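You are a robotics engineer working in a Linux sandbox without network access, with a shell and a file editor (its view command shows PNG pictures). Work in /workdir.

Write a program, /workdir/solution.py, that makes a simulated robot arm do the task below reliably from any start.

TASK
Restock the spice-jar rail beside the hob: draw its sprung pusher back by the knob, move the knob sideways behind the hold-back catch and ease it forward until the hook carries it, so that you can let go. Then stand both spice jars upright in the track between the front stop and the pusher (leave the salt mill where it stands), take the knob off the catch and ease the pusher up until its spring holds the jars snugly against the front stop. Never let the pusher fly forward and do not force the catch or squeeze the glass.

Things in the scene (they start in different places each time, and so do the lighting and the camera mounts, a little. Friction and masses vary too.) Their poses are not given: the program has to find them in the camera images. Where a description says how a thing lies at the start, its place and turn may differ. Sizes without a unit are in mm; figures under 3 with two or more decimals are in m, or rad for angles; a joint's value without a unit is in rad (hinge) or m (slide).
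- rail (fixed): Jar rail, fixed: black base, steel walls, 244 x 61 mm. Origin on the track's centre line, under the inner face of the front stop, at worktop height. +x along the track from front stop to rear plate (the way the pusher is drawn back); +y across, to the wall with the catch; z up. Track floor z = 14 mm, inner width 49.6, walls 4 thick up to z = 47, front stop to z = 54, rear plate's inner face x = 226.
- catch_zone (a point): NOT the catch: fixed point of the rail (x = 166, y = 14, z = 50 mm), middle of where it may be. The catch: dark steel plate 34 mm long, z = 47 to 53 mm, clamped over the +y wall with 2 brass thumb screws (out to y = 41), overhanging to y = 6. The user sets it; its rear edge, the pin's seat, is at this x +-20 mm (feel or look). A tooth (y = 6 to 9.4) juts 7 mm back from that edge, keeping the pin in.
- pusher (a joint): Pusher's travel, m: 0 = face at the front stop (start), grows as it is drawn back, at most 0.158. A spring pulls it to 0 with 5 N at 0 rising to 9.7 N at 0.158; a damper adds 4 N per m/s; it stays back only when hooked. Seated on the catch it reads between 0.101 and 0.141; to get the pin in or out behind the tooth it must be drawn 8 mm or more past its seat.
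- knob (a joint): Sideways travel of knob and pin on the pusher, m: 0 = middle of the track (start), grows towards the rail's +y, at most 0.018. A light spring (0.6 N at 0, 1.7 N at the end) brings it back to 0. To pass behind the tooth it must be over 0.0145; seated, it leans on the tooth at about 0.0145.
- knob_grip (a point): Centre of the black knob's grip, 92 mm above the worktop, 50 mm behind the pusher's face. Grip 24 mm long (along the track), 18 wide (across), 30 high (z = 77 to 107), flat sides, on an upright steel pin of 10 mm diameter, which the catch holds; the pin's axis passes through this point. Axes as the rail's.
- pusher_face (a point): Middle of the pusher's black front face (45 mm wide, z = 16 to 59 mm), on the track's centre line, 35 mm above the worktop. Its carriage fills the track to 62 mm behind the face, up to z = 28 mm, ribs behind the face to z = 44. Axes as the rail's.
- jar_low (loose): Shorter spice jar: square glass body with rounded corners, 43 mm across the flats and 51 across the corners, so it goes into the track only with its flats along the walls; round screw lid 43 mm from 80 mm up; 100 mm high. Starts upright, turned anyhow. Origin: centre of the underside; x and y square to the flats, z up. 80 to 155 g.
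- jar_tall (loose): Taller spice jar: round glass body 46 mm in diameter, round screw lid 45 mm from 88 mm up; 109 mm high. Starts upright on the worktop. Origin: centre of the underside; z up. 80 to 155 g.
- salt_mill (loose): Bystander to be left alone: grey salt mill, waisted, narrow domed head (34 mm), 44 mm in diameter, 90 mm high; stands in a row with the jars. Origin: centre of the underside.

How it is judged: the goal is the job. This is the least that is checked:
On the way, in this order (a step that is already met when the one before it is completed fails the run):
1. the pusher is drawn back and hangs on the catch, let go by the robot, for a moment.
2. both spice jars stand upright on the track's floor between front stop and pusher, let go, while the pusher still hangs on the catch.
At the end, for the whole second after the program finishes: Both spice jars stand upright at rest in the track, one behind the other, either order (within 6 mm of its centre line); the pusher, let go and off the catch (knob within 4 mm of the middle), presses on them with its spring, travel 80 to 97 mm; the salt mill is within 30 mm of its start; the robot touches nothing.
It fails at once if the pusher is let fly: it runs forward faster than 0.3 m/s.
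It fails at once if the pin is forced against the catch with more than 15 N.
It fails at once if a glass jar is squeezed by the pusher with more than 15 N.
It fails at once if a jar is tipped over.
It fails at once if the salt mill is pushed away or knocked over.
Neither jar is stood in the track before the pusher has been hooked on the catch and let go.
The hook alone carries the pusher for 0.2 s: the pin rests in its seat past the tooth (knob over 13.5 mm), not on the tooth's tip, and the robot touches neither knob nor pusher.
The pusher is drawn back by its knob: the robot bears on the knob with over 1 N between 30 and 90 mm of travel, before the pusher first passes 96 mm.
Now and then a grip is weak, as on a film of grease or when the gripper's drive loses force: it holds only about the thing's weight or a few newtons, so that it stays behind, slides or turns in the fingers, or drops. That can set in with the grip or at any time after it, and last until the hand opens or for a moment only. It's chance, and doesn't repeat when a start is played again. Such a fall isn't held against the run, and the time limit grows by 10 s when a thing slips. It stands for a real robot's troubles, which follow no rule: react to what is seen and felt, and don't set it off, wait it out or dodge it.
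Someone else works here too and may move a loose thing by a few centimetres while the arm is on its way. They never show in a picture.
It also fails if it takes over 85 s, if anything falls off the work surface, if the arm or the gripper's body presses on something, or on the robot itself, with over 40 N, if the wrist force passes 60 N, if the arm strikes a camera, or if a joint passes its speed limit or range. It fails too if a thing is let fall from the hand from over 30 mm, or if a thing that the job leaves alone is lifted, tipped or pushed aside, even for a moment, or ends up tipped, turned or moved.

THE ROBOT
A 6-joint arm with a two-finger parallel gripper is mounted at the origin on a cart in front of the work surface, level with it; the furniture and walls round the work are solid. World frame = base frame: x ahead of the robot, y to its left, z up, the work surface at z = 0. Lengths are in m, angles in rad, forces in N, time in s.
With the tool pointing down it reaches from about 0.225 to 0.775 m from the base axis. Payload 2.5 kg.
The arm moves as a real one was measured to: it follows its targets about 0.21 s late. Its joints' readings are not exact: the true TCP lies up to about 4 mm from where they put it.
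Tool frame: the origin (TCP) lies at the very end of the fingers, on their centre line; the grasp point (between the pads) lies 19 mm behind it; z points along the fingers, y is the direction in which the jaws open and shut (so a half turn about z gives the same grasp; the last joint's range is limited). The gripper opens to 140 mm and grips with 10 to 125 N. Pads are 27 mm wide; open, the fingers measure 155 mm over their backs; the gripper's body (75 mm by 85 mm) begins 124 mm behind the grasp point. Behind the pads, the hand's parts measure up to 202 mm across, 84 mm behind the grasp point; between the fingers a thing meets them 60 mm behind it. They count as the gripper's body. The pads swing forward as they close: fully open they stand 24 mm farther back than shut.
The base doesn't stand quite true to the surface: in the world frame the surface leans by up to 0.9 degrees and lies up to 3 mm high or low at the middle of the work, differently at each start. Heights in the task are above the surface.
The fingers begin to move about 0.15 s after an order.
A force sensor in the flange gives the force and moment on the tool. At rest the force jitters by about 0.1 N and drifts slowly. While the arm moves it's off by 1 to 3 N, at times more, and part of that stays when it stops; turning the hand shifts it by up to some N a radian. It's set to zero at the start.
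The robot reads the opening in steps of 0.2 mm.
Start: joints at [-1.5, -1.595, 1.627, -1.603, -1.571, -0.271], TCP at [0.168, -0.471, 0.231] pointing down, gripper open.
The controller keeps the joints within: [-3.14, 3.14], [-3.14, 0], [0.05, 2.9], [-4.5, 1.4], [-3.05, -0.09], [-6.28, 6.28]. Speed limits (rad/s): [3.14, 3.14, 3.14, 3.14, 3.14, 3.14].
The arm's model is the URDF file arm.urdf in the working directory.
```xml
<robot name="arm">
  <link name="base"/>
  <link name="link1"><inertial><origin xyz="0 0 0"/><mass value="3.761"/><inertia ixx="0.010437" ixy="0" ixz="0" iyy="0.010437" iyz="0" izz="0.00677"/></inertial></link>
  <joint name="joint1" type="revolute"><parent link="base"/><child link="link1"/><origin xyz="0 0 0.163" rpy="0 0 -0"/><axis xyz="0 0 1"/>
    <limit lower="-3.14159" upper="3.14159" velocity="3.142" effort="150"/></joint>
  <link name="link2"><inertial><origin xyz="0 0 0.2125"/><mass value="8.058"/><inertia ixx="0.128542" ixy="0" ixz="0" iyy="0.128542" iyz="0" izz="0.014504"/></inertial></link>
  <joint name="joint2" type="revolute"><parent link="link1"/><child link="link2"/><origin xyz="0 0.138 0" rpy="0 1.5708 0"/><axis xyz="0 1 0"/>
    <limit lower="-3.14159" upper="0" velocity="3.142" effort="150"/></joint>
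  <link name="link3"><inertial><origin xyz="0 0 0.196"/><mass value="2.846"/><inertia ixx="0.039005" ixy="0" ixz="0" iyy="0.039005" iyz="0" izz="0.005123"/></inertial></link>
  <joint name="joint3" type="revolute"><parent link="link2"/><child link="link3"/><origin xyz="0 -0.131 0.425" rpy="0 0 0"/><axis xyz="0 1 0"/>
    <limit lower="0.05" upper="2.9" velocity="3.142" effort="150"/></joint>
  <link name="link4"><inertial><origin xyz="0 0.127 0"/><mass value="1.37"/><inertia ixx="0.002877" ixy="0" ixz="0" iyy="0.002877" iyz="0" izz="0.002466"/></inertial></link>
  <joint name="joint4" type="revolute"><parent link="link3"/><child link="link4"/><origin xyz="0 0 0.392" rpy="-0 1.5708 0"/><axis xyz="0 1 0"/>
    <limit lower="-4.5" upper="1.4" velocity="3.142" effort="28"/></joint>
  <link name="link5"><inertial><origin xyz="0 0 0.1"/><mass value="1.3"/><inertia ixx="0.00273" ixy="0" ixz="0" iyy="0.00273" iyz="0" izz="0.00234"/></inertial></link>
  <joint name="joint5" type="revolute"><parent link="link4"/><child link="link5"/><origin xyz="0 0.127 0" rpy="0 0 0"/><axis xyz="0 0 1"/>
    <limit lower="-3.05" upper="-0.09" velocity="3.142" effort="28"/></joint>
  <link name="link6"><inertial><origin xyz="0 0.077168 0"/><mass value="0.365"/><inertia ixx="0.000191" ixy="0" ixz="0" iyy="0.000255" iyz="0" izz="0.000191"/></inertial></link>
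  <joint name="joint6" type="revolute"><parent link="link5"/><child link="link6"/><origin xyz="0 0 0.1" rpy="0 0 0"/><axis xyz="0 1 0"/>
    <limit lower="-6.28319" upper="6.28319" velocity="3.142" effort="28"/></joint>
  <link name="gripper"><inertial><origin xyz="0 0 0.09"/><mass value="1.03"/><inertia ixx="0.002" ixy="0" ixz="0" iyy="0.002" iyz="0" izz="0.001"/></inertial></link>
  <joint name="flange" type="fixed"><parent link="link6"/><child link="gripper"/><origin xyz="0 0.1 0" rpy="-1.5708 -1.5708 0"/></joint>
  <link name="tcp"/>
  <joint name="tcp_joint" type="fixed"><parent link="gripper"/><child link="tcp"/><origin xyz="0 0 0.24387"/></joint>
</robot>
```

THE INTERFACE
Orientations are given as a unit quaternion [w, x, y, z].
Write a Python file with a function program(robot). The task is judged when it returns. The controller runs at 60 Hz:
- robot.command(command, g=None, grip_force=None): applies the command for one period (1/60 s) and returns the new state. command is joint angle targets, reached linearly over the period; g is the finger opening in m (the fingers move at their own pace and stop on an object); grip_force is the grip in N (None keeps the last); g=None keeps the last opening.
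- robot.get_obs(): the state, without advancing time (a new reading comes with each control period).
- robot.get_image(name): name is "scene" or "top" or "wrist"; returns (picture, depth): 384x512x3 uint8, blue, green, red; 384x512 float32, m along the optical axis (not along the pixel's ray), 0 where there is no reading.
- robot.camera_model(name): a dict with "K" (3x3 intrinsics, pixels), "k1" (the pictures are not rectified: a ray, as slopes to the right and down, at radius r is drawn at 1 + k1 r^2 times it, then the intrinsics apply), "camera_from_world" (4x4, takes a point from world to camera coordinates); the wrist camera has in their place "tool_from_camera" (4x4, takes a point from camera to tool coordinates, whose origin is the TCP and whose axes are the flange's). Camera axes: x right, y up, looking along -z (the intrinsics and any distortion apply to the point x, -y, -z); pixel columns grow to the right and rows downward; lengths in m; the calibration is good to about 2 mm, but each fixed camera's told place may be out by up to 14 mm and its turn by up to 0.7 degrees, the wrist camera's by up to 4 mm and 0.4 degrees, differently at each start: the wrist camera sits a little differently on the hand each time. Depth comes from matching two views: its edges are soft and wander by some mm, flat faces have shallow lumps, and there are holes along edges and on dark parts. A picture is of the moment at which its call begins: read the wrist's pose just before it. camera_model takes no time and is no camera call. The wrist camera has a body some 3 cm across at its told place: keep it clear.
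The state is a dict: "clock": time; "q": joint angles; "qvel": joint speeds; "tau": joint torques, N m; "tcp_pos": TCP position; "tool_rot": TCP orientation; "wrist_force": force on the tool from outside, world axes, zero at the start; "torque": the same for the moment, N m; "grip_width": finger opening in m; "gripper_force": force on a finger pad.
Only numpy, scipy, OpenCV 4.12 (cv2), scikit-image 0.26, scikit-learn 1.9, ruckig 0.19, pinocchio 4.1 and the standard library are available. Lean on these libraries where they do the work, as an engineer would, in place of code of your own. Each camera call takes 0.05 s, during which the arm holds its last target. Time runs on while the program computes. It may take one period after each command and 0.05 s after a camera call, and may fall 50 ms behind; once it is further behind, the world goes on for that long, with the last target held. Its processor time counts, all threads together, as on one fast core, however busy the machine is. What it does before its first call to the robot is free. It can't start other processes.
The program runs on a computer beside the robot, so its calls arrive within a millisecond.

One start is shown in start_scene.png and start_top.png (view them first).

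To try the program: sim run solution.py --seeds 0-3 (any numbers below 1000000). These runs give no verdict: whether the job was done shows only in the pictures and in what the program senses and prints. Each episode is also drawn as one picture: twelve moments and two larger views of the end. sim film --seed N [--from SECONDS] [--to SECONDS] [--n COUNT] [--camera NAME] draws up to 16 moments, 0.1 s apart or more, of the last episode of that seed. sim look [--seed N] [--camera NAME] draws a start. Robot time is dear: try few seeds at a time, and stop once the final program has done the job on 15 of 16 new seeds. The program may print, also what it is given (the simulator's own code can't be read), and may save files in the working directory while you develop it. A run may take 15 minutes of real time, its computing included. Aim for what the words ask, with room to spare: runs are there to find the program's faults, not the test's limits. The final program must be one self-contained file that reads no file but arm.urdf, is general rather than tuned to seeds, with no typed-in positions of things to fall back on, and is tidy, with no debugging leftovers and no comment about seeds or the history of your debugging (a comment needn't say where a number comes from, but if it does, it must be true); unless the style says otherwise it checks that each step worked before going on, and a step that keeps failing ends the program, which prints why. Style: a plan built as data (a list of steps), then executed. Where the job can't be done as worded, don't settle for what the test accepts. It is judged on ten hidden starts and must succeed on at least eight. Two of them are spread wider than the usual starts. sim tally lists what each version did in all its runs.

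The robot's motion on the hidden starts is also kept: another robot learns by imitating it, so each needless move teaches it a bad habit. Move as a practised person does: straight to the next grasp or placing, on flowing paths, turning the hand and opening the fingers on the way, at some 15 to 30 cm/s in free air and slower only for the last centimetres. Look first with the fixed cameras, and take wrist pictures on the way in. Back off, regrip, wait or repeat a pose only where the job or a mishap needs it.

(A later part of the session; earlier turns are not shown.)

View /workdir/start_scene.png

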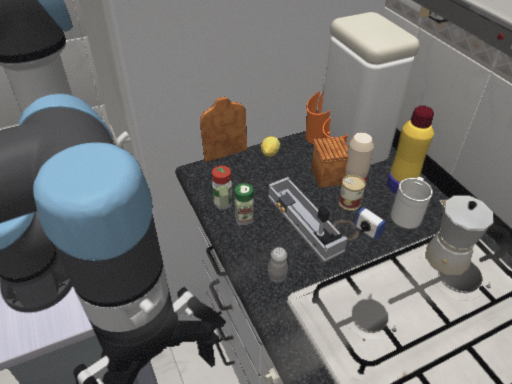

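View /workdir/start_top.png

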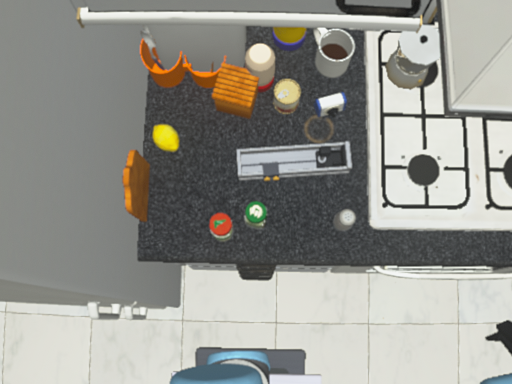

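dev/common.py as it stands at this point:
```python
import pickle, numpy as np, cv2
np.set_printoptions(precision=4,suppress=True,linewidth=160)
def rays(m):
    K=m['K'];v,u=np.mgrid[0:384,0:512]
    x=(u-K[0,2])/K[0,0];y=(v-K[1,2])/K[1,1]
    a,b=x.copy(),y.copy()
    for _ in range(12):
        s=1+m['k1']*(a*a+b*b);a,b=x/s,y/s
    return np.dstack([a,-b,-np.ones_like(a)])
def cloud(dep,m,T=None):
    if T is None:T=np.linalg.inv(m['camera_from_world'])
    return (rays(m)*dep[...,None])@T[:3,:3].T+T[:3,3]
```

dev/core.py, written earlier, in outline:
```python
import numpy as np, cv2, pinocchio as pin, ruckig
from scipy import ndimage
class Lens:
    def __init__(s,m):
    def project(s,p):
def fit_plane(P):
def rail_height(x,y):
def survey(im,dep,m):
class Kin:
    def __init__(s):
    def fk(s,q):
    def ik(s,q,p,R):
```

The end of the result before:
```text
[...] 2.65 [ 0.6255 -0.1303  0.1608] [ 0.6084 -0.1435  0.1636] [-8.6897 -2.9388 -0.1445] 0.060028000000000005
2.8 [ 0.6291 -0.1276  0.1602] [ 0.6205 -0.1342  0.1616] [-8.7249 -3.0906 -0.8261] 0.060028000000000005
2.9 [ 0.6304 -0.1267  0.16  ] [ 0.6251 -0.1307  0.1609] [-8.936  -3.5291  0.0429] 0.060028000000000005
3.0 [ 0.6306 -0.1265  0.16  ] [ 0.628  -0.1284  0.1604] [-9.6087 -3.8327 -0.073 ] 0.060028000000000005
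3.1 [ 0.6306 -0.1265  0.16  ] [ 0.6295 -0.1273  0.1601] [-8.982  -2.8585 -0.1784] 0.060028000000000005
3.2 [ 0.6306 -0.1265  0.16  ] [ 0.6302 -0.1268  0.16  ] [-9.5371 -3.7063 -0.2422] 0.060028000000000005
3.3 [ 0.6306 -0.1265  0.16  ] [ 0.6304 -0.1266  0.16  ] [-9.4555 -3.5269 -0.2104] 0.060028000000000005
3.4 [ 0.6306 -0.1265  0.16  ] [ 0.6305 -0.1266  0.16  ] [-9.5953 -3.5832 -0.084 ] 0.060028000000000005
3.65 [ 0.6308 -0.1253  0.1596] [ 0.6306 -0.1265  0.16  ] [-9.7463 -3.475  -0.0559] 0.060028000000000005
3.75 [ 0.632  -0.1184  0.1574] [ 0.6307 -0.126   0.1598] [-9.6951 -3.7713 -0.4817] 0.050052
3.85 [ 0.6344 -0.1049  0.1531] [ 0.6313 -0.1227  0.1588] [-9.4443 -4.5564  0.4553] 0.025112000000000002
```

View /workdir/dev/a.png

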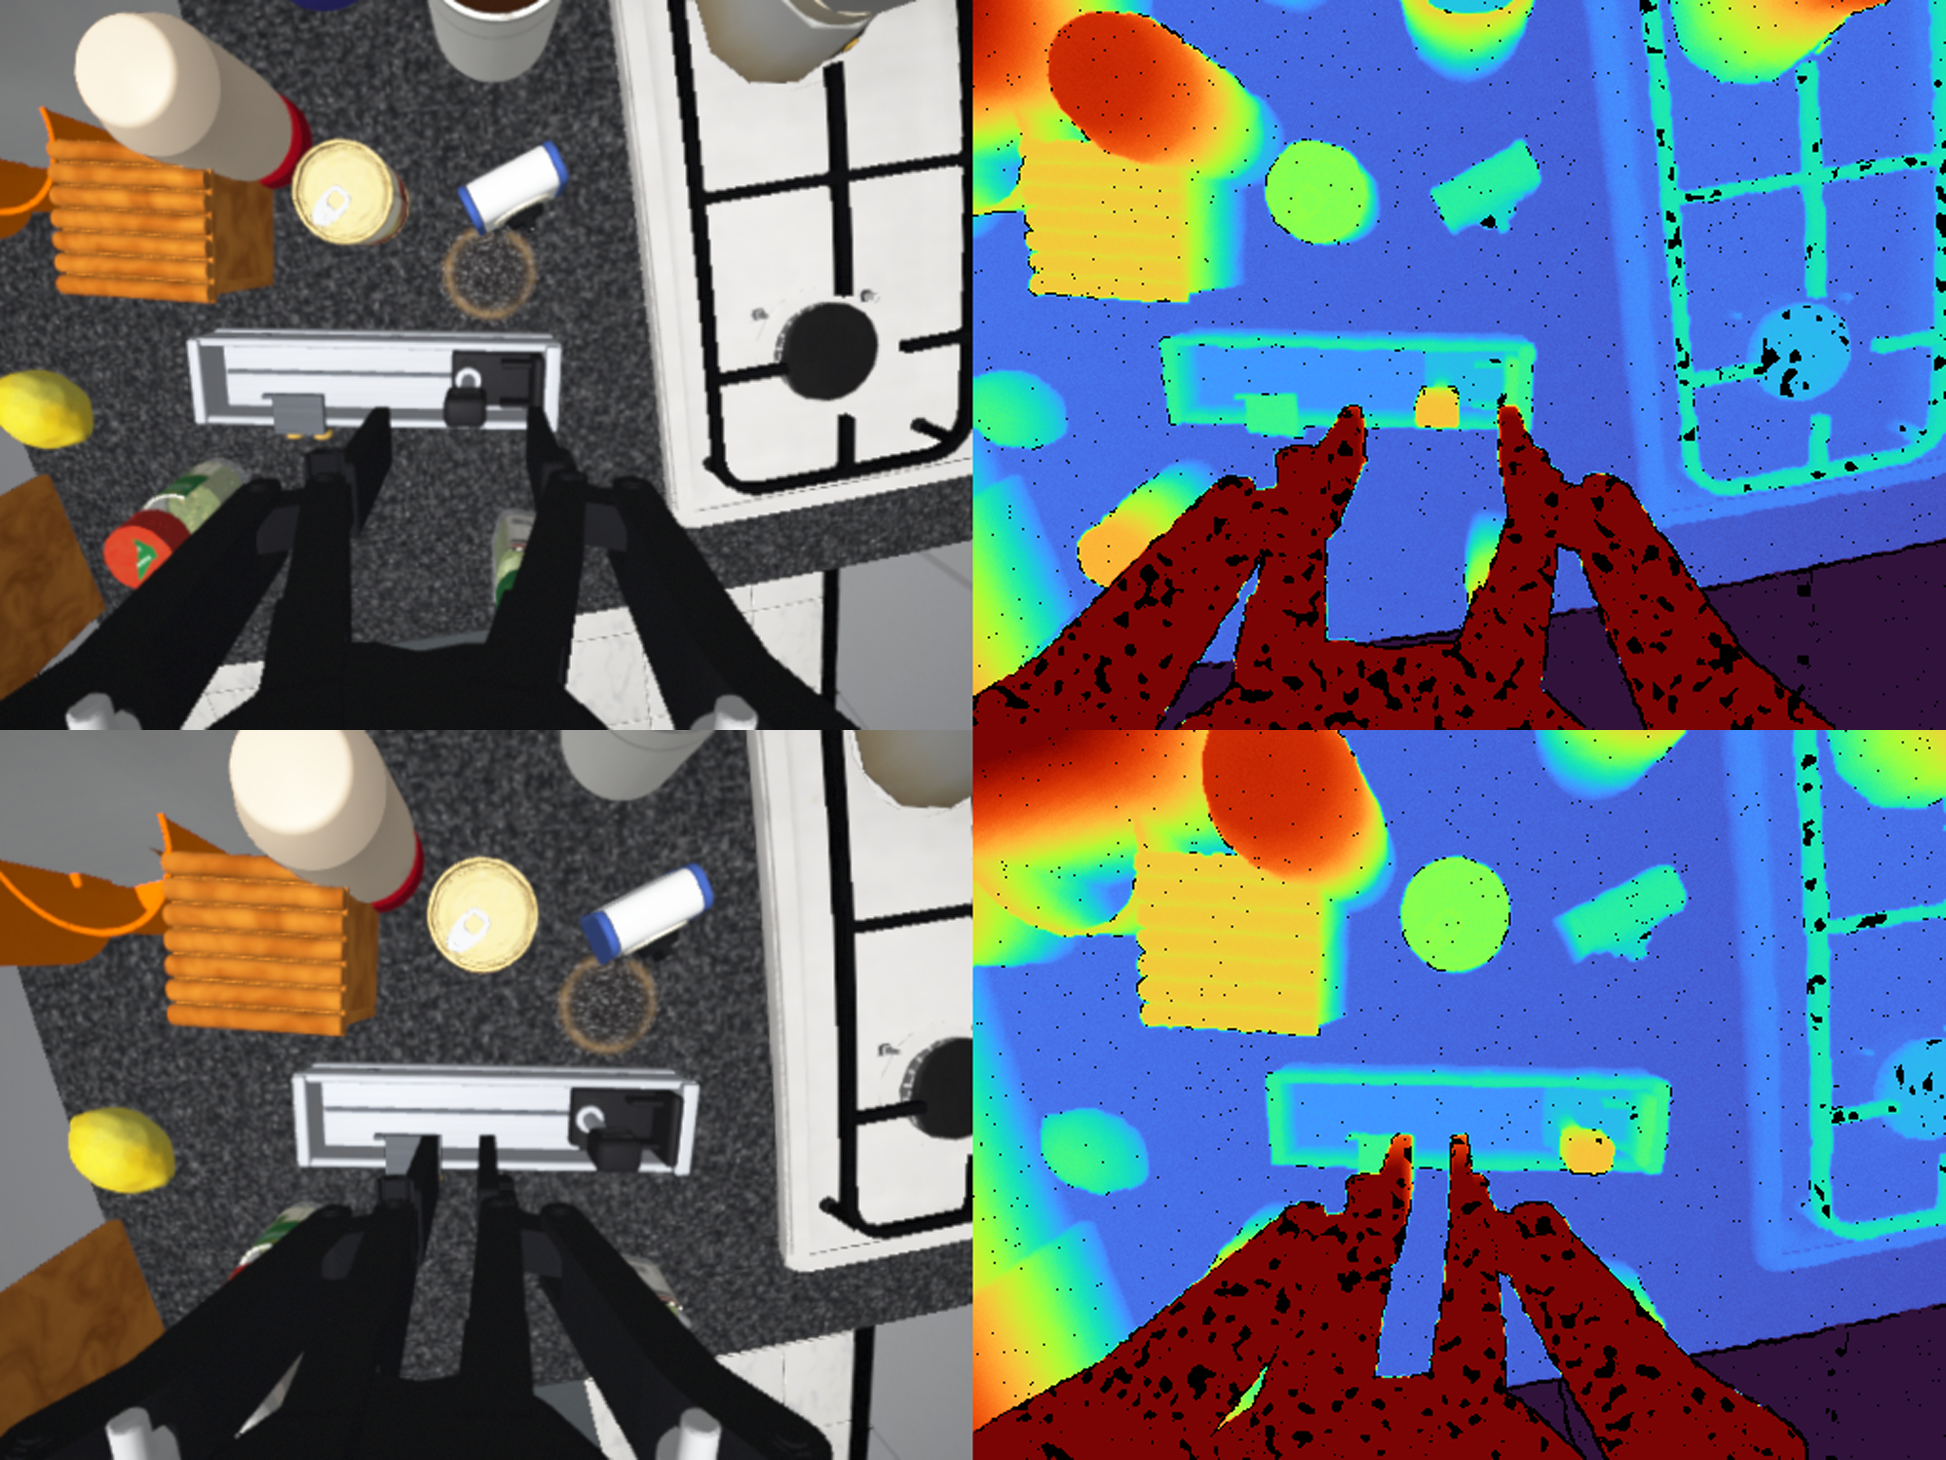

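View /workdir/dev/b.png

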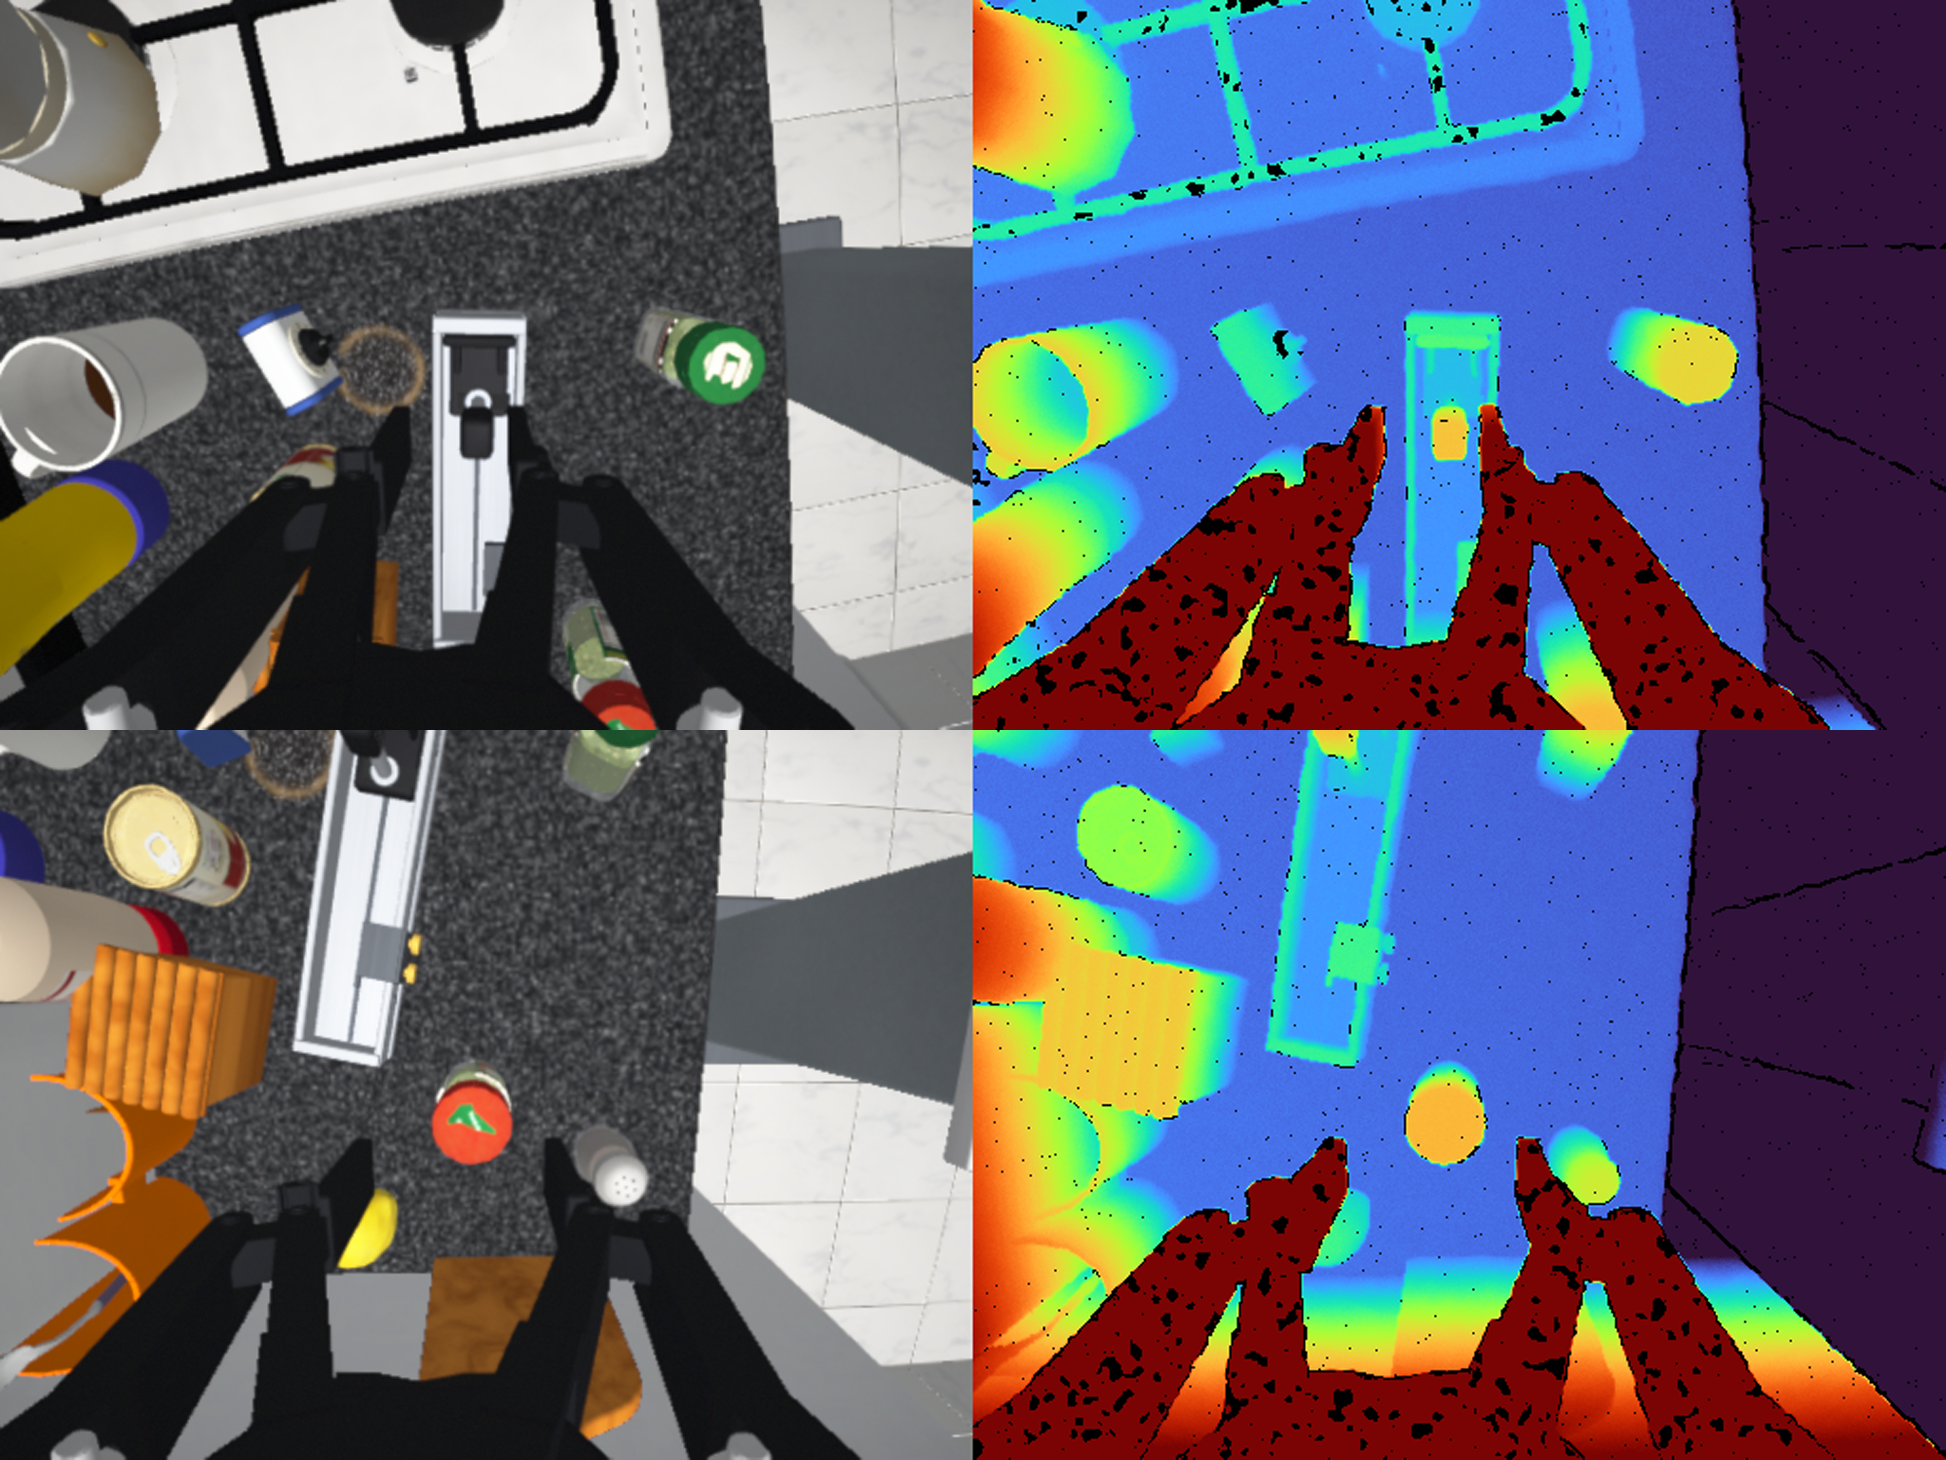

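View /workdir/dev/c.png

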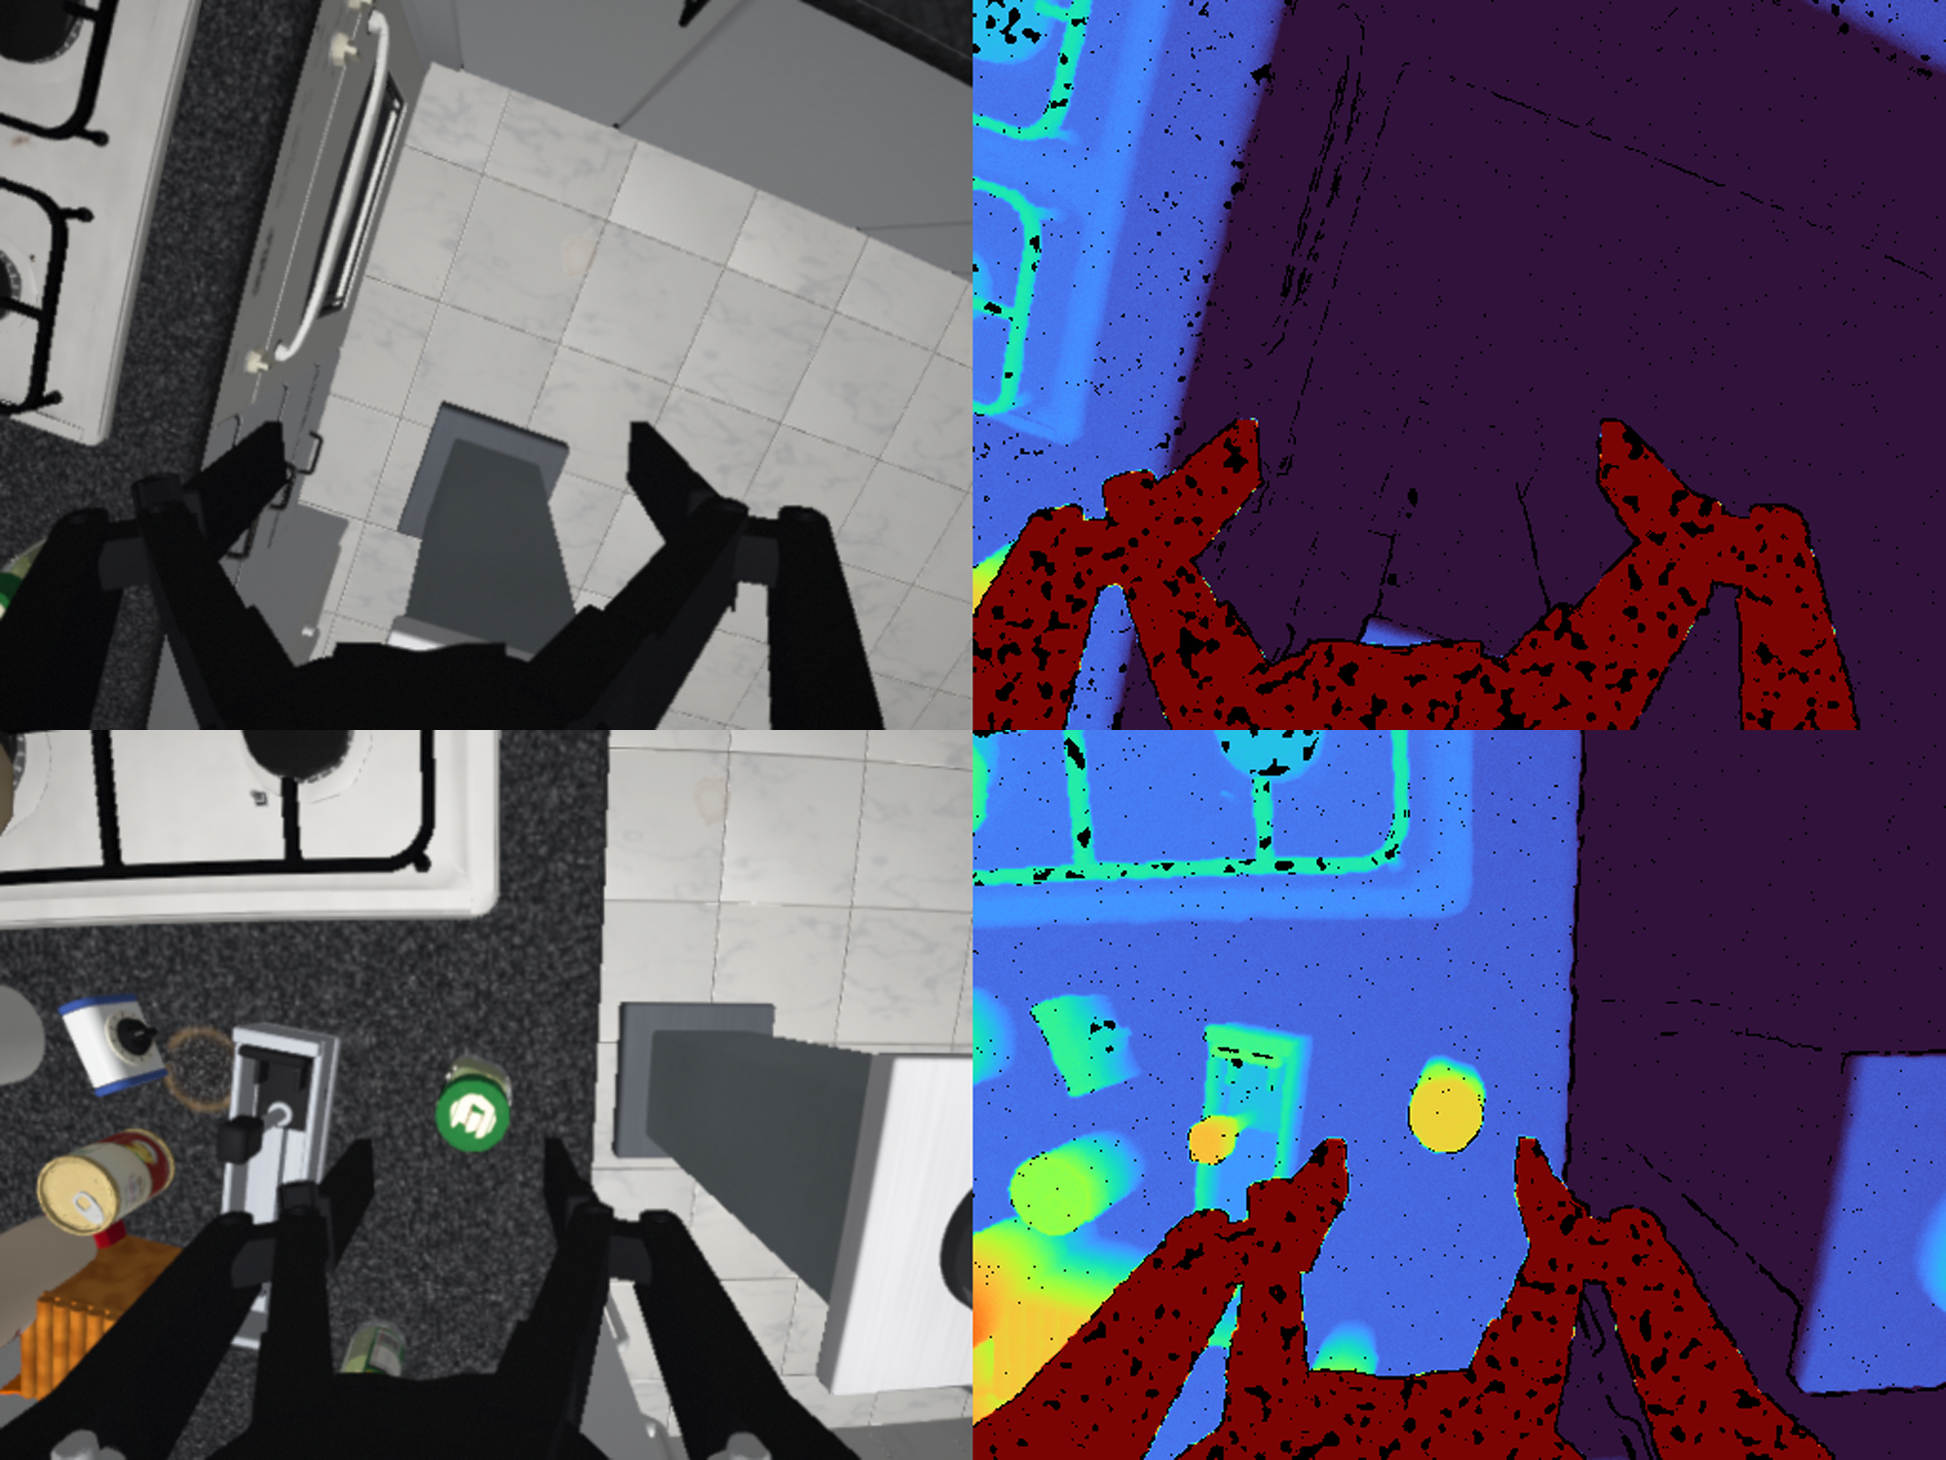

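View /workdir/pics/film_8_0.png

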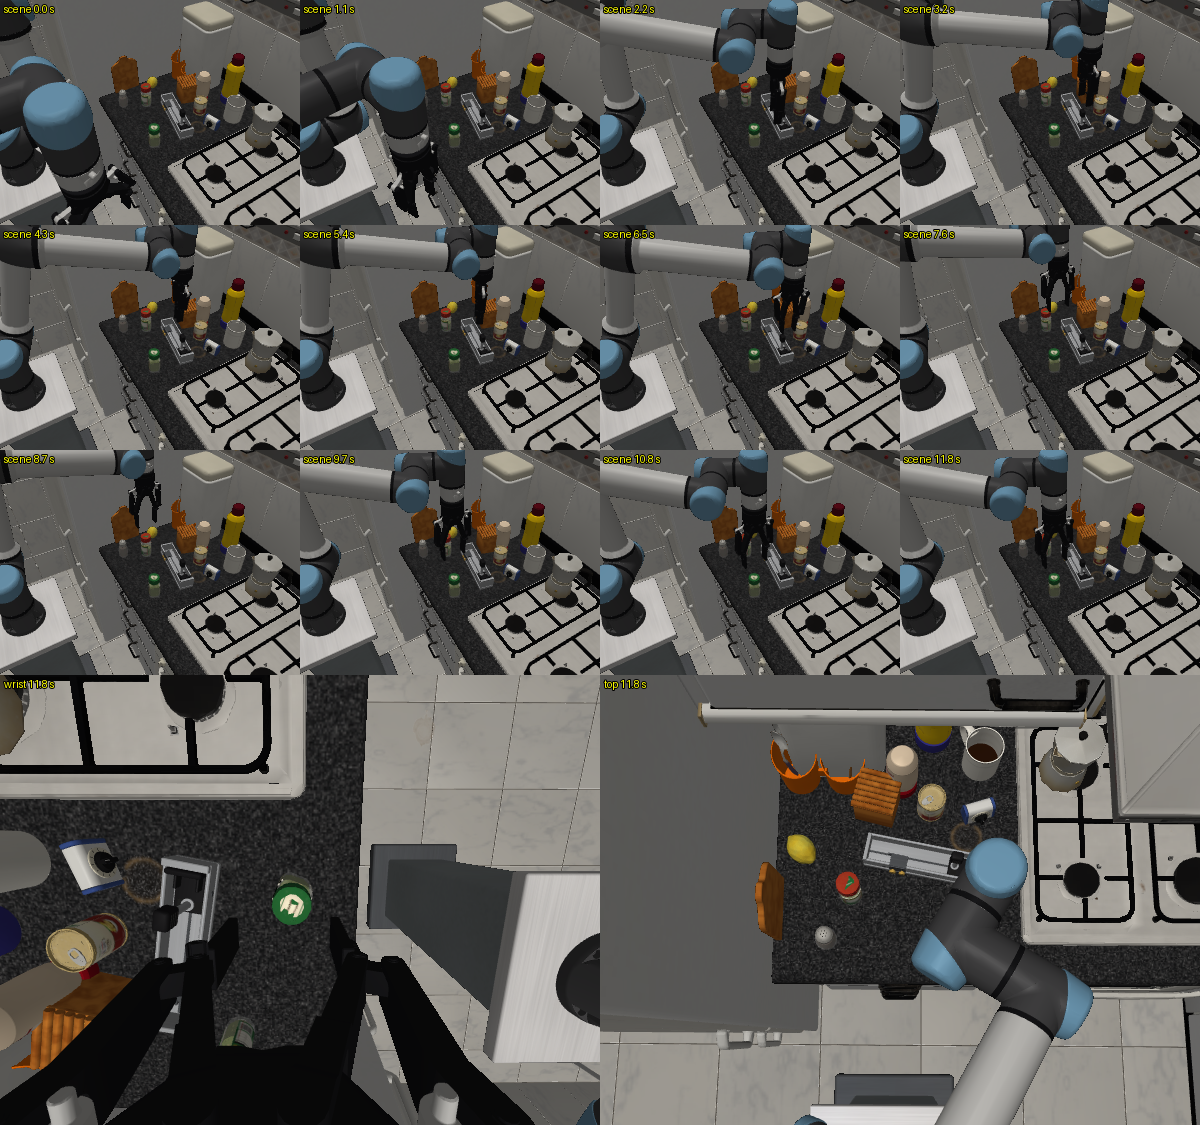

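```bash
cd /workdir/dev; cat > v6.py <<'E'
from common import *
from core import *
K=Kin()
rows=[]
for f in ('e1757','e1080'):
  d=pickle.load(open(f'data/{f}.pkl','rb'))
  for n,tag,o,im,dep in d['pics']:
    if n=='wrist' and tag in('knob16','mid'):
        rows.append(cv2.resize(im[160:245,80:390],None,fx=6,fy=6,interpolation=cv2.INTER_CUBIC))
cv2.imwrite('a.png',np.vstack(rows))
d=pickle.load(open(f'data/e1757.pkl','rb'))
rows=[]
for n,tag,o,im,dep in d['pics']:
    if n=='wrist' and tag=='moving':rows.append(im)
cv2.imwrite('b.png',np.vstack([np.hstack(rows[:4]),np.hstack(rows[4:8])]))
for f in ('e1757','e1080'):
  d=pickle.load(open(f'data/{f}.pkl','rb'))
  for n,tag,o,im,dep in d['pics']:
    if n=='wrist' and tag!='start':
        P=cloud(dep,d['mods'][n],K.fk(o['q'])@d['mods'][n]['tool_from_camera'])
        ok=(dep>0)&(P[...,0]>.4)&(P[...,0]<.8)&(P[...,1]>-.24)&(P[...,1]<.22)
        c=fit_plane(P[ok]);r=P[ok][:,2]-np.c_[P[ok][:,:2],np.ones(ok.sum())]@c
        print(f,tag,o['tcp_pos'],c[:2],round(c@[.58,-.05,1],4),np.std(r[abs(r)<.004]).round(5))
E
python3 v6.py
```

View /workdir/dev/a.png

View /workdir/dev/b.png

```text
e1757 moving [ 0.4177 -0.288   0.1932] [0.0036 0.0098] 0.0053 0.0009
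e1757 moving [ 0.5035 -0.2231  0.1801] [0.0034 0.0106] 0.005 0.00088
e1757 moving [ 0.5672 -0.1749  0.1701] [0.0028 0.0109] 0.0047 0.00088
e1757 moving [ 0.61   -0.1422  0.1633] [0.0025 0.0113] 0.0045 0.00086
e1757 knob16 [ 0.6305 -0.1266  0.16  ] [0.0027 0.0113] 0.0044 0.00085
e1757 mid [ 0.6444 -0.048   0.1351] [0.0032 0.0119] 0.0041 0.00083
e1757 place [ 0.6271 -0.1461  0.15  ] [0.0109 0.0051] 0.0035 0.00082
e1757 moving [ 0.6066 -0.0536  0.158 ] [0.0109 0.0061] 0.0039 0.00084
e1757 moving [0.5871 0.0301 0.1652] [0.0112 0.0072] 0.0042 0.00087
e1757 jar [0.5732 0.0865 0.17  ] [0.0117 0.0079] 0.0045 0.00088
e1757 moving [ 0.5403 -0.0029  0.1702] [0.0109 0.0072] 0.0048 0.00087
e1757 moving [ 0.5095 -0.0834  0.1701] [0.0101 0.0066] 0.0049 0.00085
e1757 jar [ 0.4879 -0.1375  0.17  ] [0.0097 0.006 ] 0.0051 0.00084
e1080 moving [ 0.4061 -0.2513  0.1931] [-0.0119 -0.002 ] 0.0008 0.00089
e1080 moving [ 0.4875 -0.1738  0.1801] [-0.0115 -0.002 ] 0.0009 0.00088
e1080 moving [ 0.5478 -0.1161  0.1702] [-0.0113 -0.0019] 0.0008 0.00086
e1080 moving [ 0.5885 -0.077   0.1633] [-0.0113 -0.0018] 0.0008 0.00085
e1080 knob16 [ 0.6079 -0.0583  0.16  ] [-0.0112 -0.0019] 0.0009 0.00085
e1080 mid [0.601  0.0212 0.1351] [-0.0107 -0.0013] 0.0009 0.00083
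e1080 place [ 0.6097 -0.0781  0.15  ] [-0.0054 -0.0016] 0.0007 0.00084
e1080 moving [ 0.5705 -0.0925  0.1581] [-0.0058 -0.0017] 0.0009 0.00086
e1080 moving [ 0.5349 -0.1053  0.1653] [-0.006  -0.0021] 0.0011 0.00086
e1080 jar [ 0.5108 -0.1138  0.17  ] [-0.0058 -0.0025] 0.0013 0.00086
e1080 moving [ 0.4927 -0.0424  0.1701] [-0.0056 -0.0018] 0.0015 0.00088
e1080 moving [0.4758 0.0222 0.1701] [-0.0051 -0.0014] 0.0017 0.00088
e1080 jar [0.4638 0.0657 0.17  ] [-0.0048 -0.0012] 0.0019 0.0009
```

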